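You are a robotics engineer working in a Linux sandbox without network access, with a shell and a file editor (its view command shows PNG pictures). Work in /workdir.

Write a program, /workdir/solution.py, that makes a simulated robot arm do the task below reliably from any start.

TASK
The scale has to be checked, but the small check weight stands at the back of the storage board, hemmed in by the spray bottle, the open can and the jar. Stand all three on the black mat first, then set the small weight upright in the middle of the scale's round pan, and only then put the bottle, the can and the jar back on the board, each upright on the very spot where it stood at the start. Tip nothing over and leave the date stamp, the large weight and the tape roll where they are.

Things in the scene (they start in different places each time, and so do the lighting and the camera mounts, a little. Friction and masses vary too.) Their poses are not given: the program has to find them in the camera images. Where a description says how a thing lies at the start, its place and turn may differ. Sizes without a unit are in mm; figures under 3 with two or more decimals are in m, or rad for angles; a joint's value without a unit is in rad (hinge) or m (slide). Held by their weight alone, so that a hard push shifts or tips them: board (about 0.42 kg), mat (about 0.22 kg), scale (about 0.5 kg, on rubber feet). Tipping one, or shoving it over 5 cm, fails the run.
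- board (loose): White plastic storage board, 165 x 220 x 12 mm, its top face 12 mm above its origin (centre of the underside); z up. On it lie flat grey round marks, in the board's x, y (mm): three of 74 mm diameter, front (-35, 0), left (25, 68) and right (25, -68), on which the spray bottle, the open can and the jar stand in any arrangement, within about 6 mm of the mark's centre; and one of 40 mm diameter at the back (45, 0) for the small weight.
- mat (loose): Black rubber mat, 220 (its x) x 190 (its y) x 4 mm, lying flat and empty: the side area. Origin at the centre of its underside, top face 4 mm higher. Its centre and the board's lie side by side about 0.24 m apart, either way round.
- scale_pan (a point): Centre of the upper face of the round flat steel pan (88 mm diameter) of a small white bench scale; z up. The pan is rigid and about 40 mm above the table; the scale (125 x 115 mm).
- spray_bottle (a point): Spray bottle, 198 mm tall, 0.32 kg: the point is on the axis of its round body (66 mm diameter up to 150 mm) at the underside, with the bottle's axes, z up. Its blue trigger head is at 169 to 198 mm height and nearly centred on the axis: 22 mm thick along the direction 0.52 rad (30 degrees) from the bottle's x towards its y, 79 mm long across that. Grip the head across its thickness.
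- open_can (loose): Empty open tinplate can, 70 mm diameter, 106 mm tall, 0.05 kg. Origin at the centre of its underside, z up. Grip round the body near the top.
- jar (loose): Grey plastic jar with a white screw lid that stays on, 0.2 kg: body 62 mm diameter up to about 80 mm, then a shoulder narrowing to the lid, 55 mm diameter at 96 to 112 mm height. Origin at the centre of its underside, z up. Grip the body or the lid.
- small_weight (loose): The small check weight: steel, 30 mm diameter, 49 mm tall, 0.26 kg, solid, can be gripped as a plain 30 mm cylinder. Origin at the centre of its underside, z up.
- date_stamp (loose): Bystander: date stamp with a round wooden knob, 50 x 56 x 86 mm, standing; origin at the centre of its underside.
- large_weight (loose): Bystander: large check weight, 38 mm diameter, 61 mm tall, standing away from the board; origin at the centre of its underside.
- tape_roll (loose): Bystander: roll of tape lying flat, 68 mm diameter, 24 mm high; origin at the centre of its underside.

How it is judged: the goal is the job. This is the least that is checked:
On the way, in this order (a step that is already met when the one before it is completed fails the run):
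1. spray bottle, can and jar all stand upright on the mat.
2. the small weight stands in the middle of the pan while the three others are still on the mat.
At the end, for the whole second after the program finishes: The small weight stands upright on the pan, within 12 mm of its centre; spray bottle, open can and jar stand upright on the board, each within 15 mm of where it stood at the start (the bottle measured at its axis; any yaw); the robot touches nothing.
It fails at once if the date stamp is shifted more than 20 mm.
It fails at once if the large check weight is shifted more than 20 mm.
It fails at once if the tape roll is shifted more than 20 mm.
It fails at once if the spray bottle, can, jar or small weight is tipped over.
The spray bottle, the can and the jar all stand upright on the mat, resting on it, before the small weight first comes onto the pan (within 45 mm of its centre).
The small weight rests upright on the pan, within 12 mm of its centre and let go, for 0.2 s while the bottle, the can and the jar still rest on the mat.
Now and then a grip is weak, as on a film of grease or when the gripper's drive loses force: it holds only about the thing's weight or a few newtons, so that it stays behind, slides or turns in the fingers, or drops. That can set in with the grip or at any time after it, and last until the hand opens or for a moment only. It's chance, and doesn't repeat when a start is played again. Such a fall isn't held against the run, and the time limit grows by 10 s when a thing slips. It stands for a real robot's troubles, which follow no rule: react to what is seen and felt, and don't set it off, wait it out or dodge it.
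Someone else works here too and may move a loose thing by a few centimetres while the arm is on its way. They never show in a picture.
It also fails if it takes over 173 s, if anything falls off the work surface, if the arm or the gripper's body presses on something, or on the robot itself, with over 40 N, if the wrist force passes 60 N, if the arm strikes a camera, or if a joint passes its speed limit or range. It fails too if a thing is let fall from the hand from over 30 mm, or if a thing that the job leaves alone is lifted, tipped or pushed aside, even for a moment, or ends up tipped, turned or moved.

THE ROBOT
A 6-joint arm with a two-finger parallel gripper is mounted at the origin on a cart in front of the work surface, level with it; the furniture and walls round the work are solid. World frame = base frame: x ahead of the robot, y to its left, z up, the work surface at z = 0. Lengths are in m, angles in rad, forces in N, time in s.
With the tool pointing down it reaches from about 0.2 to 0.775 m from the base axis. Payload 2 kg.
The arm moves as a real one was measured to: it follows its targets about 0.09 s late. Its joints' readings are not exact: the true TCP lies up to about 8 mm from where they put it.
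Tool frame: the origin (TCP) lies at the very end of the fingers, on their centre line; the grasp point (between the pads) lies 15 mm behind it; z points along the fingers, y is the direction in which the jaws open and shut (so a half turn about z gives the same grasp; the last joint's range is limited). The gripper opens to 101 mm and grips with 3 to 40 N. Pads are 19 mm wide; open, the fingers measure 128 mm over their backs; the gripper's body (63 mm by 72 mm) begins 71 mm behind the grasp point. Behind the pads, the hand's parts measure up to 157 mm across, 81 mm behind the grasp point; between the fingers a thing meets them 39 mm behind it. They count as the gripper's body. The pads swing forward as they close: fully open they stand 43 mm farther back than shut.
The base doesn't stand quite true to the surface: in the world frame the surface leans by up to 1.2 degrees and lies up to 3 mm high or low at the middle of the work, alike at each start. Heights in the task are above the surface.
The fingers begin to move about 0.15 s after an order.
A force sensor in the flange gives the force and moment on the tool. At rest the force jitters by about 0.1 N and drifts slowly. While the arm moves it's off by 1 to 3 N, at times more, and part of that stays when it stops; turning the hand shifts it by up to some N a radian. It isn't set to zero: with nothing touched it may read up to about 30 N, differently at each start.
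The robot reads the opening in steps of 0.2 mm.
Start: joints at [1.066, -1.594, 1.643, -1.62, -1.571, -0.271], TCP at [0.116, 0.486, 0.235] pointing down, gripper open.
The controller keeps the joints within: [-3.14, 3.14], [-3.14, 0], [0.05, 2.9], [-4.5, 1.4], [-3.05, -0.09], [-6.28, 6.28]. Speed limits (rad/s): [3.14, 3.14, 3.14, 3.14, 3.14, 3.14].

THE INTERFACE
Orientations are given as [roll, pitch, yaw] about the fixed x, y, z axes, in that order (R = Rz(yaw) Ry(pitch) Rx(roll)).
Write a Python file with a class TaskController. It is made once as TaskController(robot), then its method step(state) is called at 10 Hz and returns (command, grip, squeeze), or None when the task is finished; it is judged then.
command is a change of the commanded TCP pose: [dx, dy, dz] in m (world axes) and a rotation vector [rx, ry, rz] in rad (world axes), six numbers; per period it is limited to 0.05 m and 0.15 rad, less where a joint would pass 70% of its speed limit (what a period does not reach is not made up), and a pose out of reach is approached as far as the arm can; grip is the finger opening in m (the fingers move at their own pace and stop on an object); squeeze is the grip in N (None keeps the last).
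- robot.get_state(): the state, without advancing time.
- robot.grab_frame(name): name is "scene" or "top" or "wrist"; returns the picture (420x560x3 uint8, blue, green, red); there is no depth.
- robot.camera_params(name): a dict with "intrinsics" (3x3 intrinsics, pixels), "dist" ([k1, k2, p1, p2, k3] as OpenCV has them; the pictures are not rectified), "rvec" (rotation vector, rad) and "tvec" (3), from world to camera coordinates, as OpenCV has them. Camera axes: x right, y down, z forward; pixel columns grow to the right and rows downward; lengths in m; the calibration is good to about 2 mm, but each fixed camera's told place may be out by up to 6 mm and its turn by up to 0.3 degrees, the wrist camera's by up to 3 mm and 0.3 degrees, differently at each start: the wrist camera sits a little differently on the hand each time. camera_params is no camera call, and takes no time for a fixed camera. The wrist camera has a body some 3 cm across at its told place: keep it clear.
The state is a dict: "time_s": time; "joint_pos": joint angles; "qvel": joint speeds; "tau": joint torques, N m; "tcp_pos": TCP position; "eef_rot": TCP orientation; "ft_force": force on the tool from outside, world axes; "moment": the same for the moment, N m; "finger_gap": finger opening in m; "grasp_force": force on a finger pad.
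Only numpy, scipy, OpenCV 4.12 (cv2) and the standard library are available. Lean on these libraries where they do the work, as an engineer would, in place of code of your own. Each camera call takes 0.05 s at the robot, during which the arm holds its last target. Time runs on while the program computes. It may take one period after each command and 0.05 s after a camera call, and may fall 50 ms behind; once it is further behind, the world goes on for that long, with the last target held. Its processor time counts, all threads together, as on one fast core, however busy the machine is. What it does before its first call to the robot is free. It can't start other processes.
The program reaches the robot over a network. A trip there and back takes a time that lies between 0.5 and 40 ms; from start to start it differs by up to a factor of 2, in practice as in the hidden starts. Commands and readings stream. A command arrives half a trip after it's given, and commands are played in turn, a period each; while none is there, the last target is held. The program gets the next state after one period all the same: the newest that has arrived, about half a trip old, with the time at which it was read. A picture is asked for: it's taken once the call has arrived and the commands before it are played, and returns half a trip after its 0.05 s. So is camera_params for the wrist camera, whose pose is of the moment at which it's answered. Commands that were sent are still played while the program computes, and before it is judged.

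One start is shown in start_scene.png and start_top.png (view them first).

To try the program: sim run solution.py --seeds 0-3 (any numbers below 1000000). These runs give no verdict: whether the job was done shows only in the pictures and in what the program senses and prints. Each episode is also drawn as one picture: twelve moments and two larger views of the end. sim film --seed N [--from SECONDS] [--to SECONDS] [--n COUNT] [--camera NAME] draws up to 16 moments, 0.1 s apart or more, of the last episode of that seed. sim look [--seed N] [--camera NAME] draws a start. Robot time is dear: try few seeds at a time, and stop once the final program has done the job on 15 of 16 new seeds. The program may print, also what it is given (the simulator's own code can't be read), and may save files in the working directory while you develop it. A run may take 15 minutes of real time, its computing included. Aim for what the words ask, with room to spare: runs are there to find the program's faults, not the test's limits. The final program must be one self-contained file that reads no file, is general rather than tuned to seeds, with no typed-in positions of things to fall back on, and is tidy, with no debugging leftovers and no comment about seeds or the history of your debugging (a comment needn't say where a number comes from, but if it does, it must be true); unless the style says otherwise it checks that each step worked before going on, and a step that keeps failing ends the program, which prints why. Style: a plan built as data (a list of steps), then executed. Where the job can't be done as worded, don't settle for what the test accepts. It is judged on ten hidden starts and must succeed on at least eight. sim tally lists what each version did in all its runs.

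```bash
cd /workdir; ls -la; sim --help; nproc; python3 -c "import cv2,scipy,numpy;print(cv2.__version__,scipy.__version__,numpy.__version__)"
```

View /workdir/start_scene.png

View /workdir/start_top.png

```text
total 708
drwxr-xr-x  3 agent agent   4096 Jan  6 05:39 .
drwxr-xr-x 23 root  root    4096 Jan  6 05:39 ..
drwxr-xr-x  2 agent agent   4096 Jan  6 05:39 pics
-rw-r--r--  1 agent agent 398647 Jan  1  1970 start_scene.png
-rw-r--r--  1 agent agent 309661 Jan  1  1970 start_top.png
usage: sim [-h] {run,look,film,tally} ...

positional arguments:
  {run,look,film,tally}

options:
  -h, --help            show this help message and exit
4
4.12.0 1.16.1 2.3.5
```

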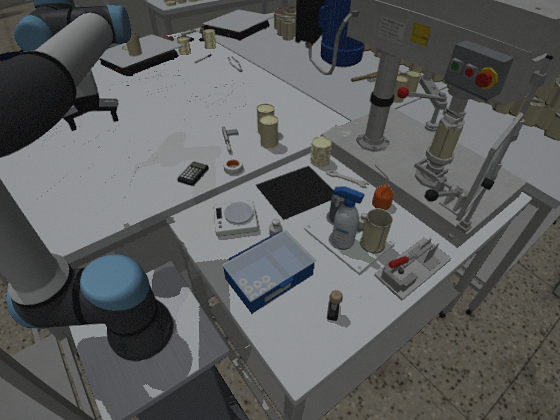

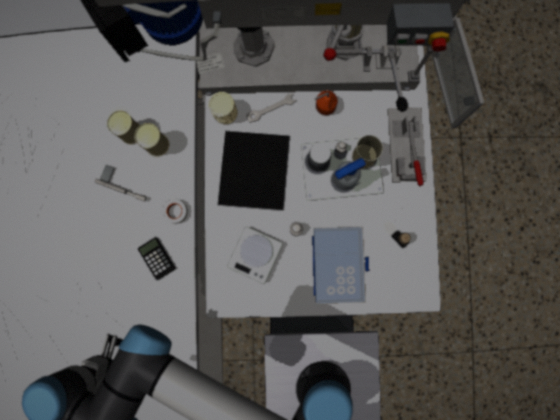

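```bash
cd /workdir; for c in run look film tally; do sim $c --help; done; ls pics; sim look --seed 1; sim look --seed 2 --camera top; ls pics; python3 -c "import matplotlib"
```

```text
usage: sim run [-h] [--seeds SEEDS] [--film] program

positional arguments:
  program

options:
  -h, --help     show this help message and exit
  --seeds SEEDS
  --film
usage: sim look [-h] [--seed SEED] [--camera CAMERA]

options:
  -h, --help       show this help message and exit
  --seed SEED
  --camera CAMERA
usage: sim film [-h] [--seed SEED] [--from START] [--to STOP] [--n N]
                [--camera CAMERA]

options:
  -h, --help       show this help message and exit
  --seed SEED
  --from START
  --to STOP
  --n N
  --camera CAMERA
usage: sim tally [-h] [program]

positional arguments:
  program

options:
  -h, --help  show this help message and exit
picture: /workdir/pics/look_1.png
picture: /workdir/pics/look_2.png
look_1.png
look_2.png
Traceback (most recent call last):
  File "<string>", line 1, in <module>
    import matplotlib
ModuleNotFoundError: No module named 'matplotlib'
```

View /workdir/pics/look_1.png

View /workdir/pics/look_2.png

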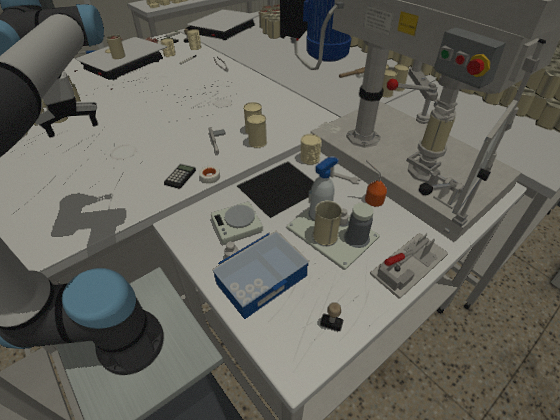

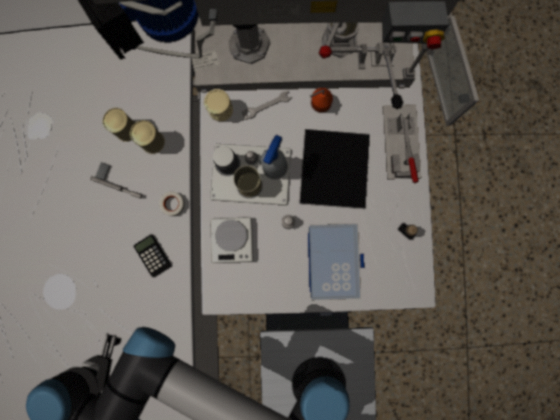

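```bash
cd /workdir; mkdir -p dev; cat > dev/probe0.py <<'E'
import numpy as np, cv2
np.set_printoptions(precision=4,suppress=True,linewidth=150)
class TaskController:
    def __init__(s,r):
        s.r=r
        print(r.get_state())
        for n in ("scene","top","wrist"):
            p=r.camera_params(n); print(n,p)
            R=cv2.Rodrigues(np.array(p['rvec'],float))[0]; print(R.T,-R.T@np.array(p['tvec']).ravel())
            cv2.imwrite(f'/workdir/dev/p0_{n}.png',r.grab_frame(n))
    def step(s,st): return None
E
sim run dev/probe0.py --seeds 0; ls dev pics
for s in 3 4 5 6 7 8 9 10 11 12 13 14; do sim look --seed $s --camera top >/dev/null; cp pics/look_$s.png dev/top_$s.png; done
python3 -c "
import cv2,numpy as np
ims=[cv2.resize(cv2.imread(f'dev/top_{s}.png')[60:330,150:460],None,fx=1.5,fy=1.5,interpolation=cv2.INTER_CUBIC) for s in range(3,15)]
cv2.imwrite('dev/m.png',np.vstack([np.hstack(ims[i:i+4]) for i in (0,4,8)]))"
```

View /workdir/dev/m.png

```text
seed 0: ran (1.59 s)
  peaks (forces smoothed over 0.04 s; joint_speed as a share of its limit): {'wrist_N': 0.03, 'joint_speed': 0.0}
  printed:
    {'time_s': 0.0, 'joint_pos': array([ 1.0657, -1.5939,  1.6434, -1.6203, -1.5708, -0.2713]), 'qvel': array([ 0.0005, -0.0003, -0.0004, -0.001 , -0.0004, -0.0001]), 'tau': array([ -0.1243, -20.5458, -22.578 ,  -2.4496,  -0.    ,   0.0023]), 'tcp_pos': array([0.1158, 0.4864, 0.235 ]), 'eef_rot': array([3.1416, 0.    , 1.337 ]), 'ft_force': array([  8.3757,  16.1612, -27.074 ]), 'moment': array([ 0.4206, -0.5055, -0.1707]), 'grasp_force': 0.0, 'finger_gap': 0.100815}
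    scene {'intrinsics': array([[353.0466,   0.    , 281.1391],
           [  0.    , 353.0466, 206.7346],
           [  0.    ,   0.    ,   1.    ]]), 'dist': array([-0.0891,  0.    ,  0.    ,  0.    ,  0.    ]), 'rvec': array([ 2.2462, -0.8071,  0.312 ]), 'tvec': array([-0.3324,  0.2954,  0.811 ])}
    [[ 0.7749 -0.4583  0.4354]
     [-0.632  -0.5463  0.5497]
     [-0.014  -0.7011 -0.7129]] [ 0.0398 -0.4946  0.7806]
    top {'intrinsics': array([[489.4907,   0.    , 285.1668],
           [  0.    , 489.4907, 208.1203],
           [  0.    ,   0.    ,   1.    ]]), 'dist': array([-0.1529,  0.    ,  0.    ,  0.    ,  0.    ]), 'rvec': array([ 2.177 , -2.1686,  0.1465]), 'tvec': array([0.0906, 0.5129, 1.3155])}
    [[ 0.0027 -0.9936  0.1133]
     [-0.9998 -0.0051 -0.0209]
     [ 0.0213 -0.1132 -0.9933]] [0.3603 0.1207 1.3629]
    wrist {'intrinsics': array([[421.2757,   0.    , 277.0393],
           [  0.    , 421.2757, 220.7454],
           [  0.    ,   0.    ,   1.    ]]), 'dist': array([-0.1111,  0.    ,  0.    ,  0.    ,  0.    ]), 'rvec': array([-2.7453,  0.3229,  0.0634]), 'tvec': array([0.0166, 0.39  , 0.5959])}
    [[ 0.9727 -0.2153 -0.0869]
     [-0.2322 -0.9036 -0.3601]
     [-0.001   0.3704 -0.9289]] [0.1196 0.5708 0.4091]
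1 run
dev:
p0_scene.png
p0_top.png
p0_wrist.png
probe0.py

pics:
look_1.png
look_2.png
```

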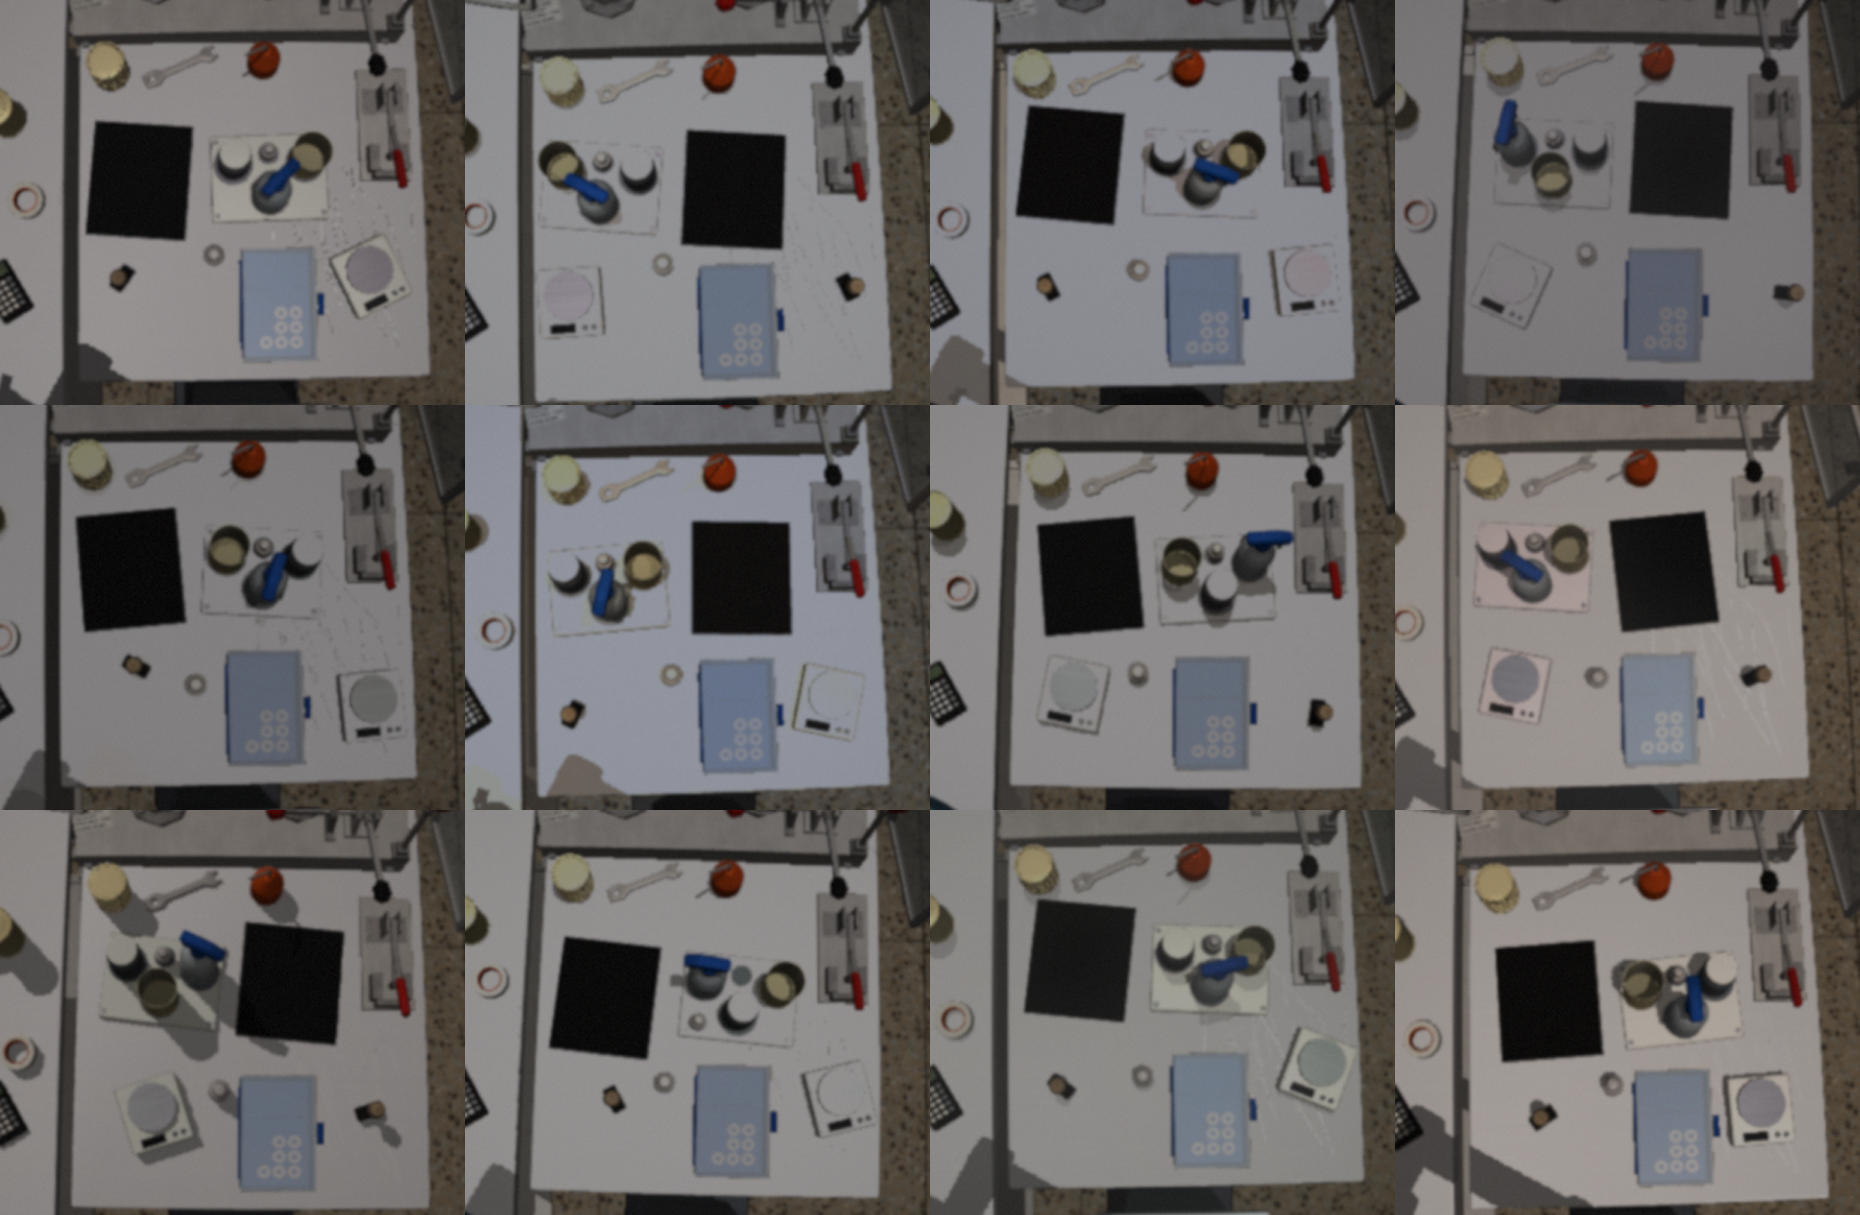

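```bash
cd /workdir; for s in $(seq 15 44); do sim look --seed $s --camera top >/dev/null; mv pics/look_$s.png dev/top_$s.png; done
python3 -c "
import cv2,numpy as np
ims=[cv2.resize(cv2.imread(f'dev/top_{s}.png')[80:310,185:445],None,fx=1.25,fy=1.25,interpolation=cv2.INTER_CUBIC) for s in range(15,45)]
ims=[np.clip(i*(190/np.median(i)),0,255).astype('uint8') for i in ims]
cv2.imwrite('dev/m.png',np.vstack([np.hstack(ims[i:i+6]) for i in range(0,30,6)]))
K=np.array([[489.49,0,285.17],[0,489.49,208.12],[0,0,1]])
xs=np.arange(1.1,0,-0.001);ys=np.arange(0.5,-0.5,-0.001)
P=np.stack([*np.meshgrid(xs,ys,indexing='ij'),np.zeros((len(xs),len(ys)))],-1)
uv=cv2.projectPoints(P.reshape(-1,3),np.array([2.177,-2.1686,0.1465]),np.array([0.0906,0.5129,1.3155]),K,np.array([-0.1529,0,0,0,0]))[0].reshape(len(xs),len(ys),2).astype('float32')
o=cv2.remap(cv2.imread('dev/p0_top.png'),uv,None,cv2.INTER_CUBIC)
for i in range(0,1100,100): cv2.line(o,(0,i),(999,i),(0,255,0)); cv2.putText(o,'%.1f'%(1.1-i/1000),(0,i+12),0,.5,(0,0,255))
for i in range(0,1000,100): cv2.line(o,(i,0),(i,1099),(0,255,0)); cv2.putText(o,'%.1f'%(.5-i/1000),(i,1090),0,.5,(0,0,255))
cv2.imwrite('dev/o.png',o)
cv2.imwrite('dev/s.png',cv2.resize(cv2.imread('dev/p0_scene.png'),None,fx=3,fy=3,interpolation=cv2.INTER_CUBIC))
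"
```

View /workdir/dev/m.png

View /workdir/dev/o.png

View /workdir/dev/s.png

View /workdir/dev/p0_wrist.png

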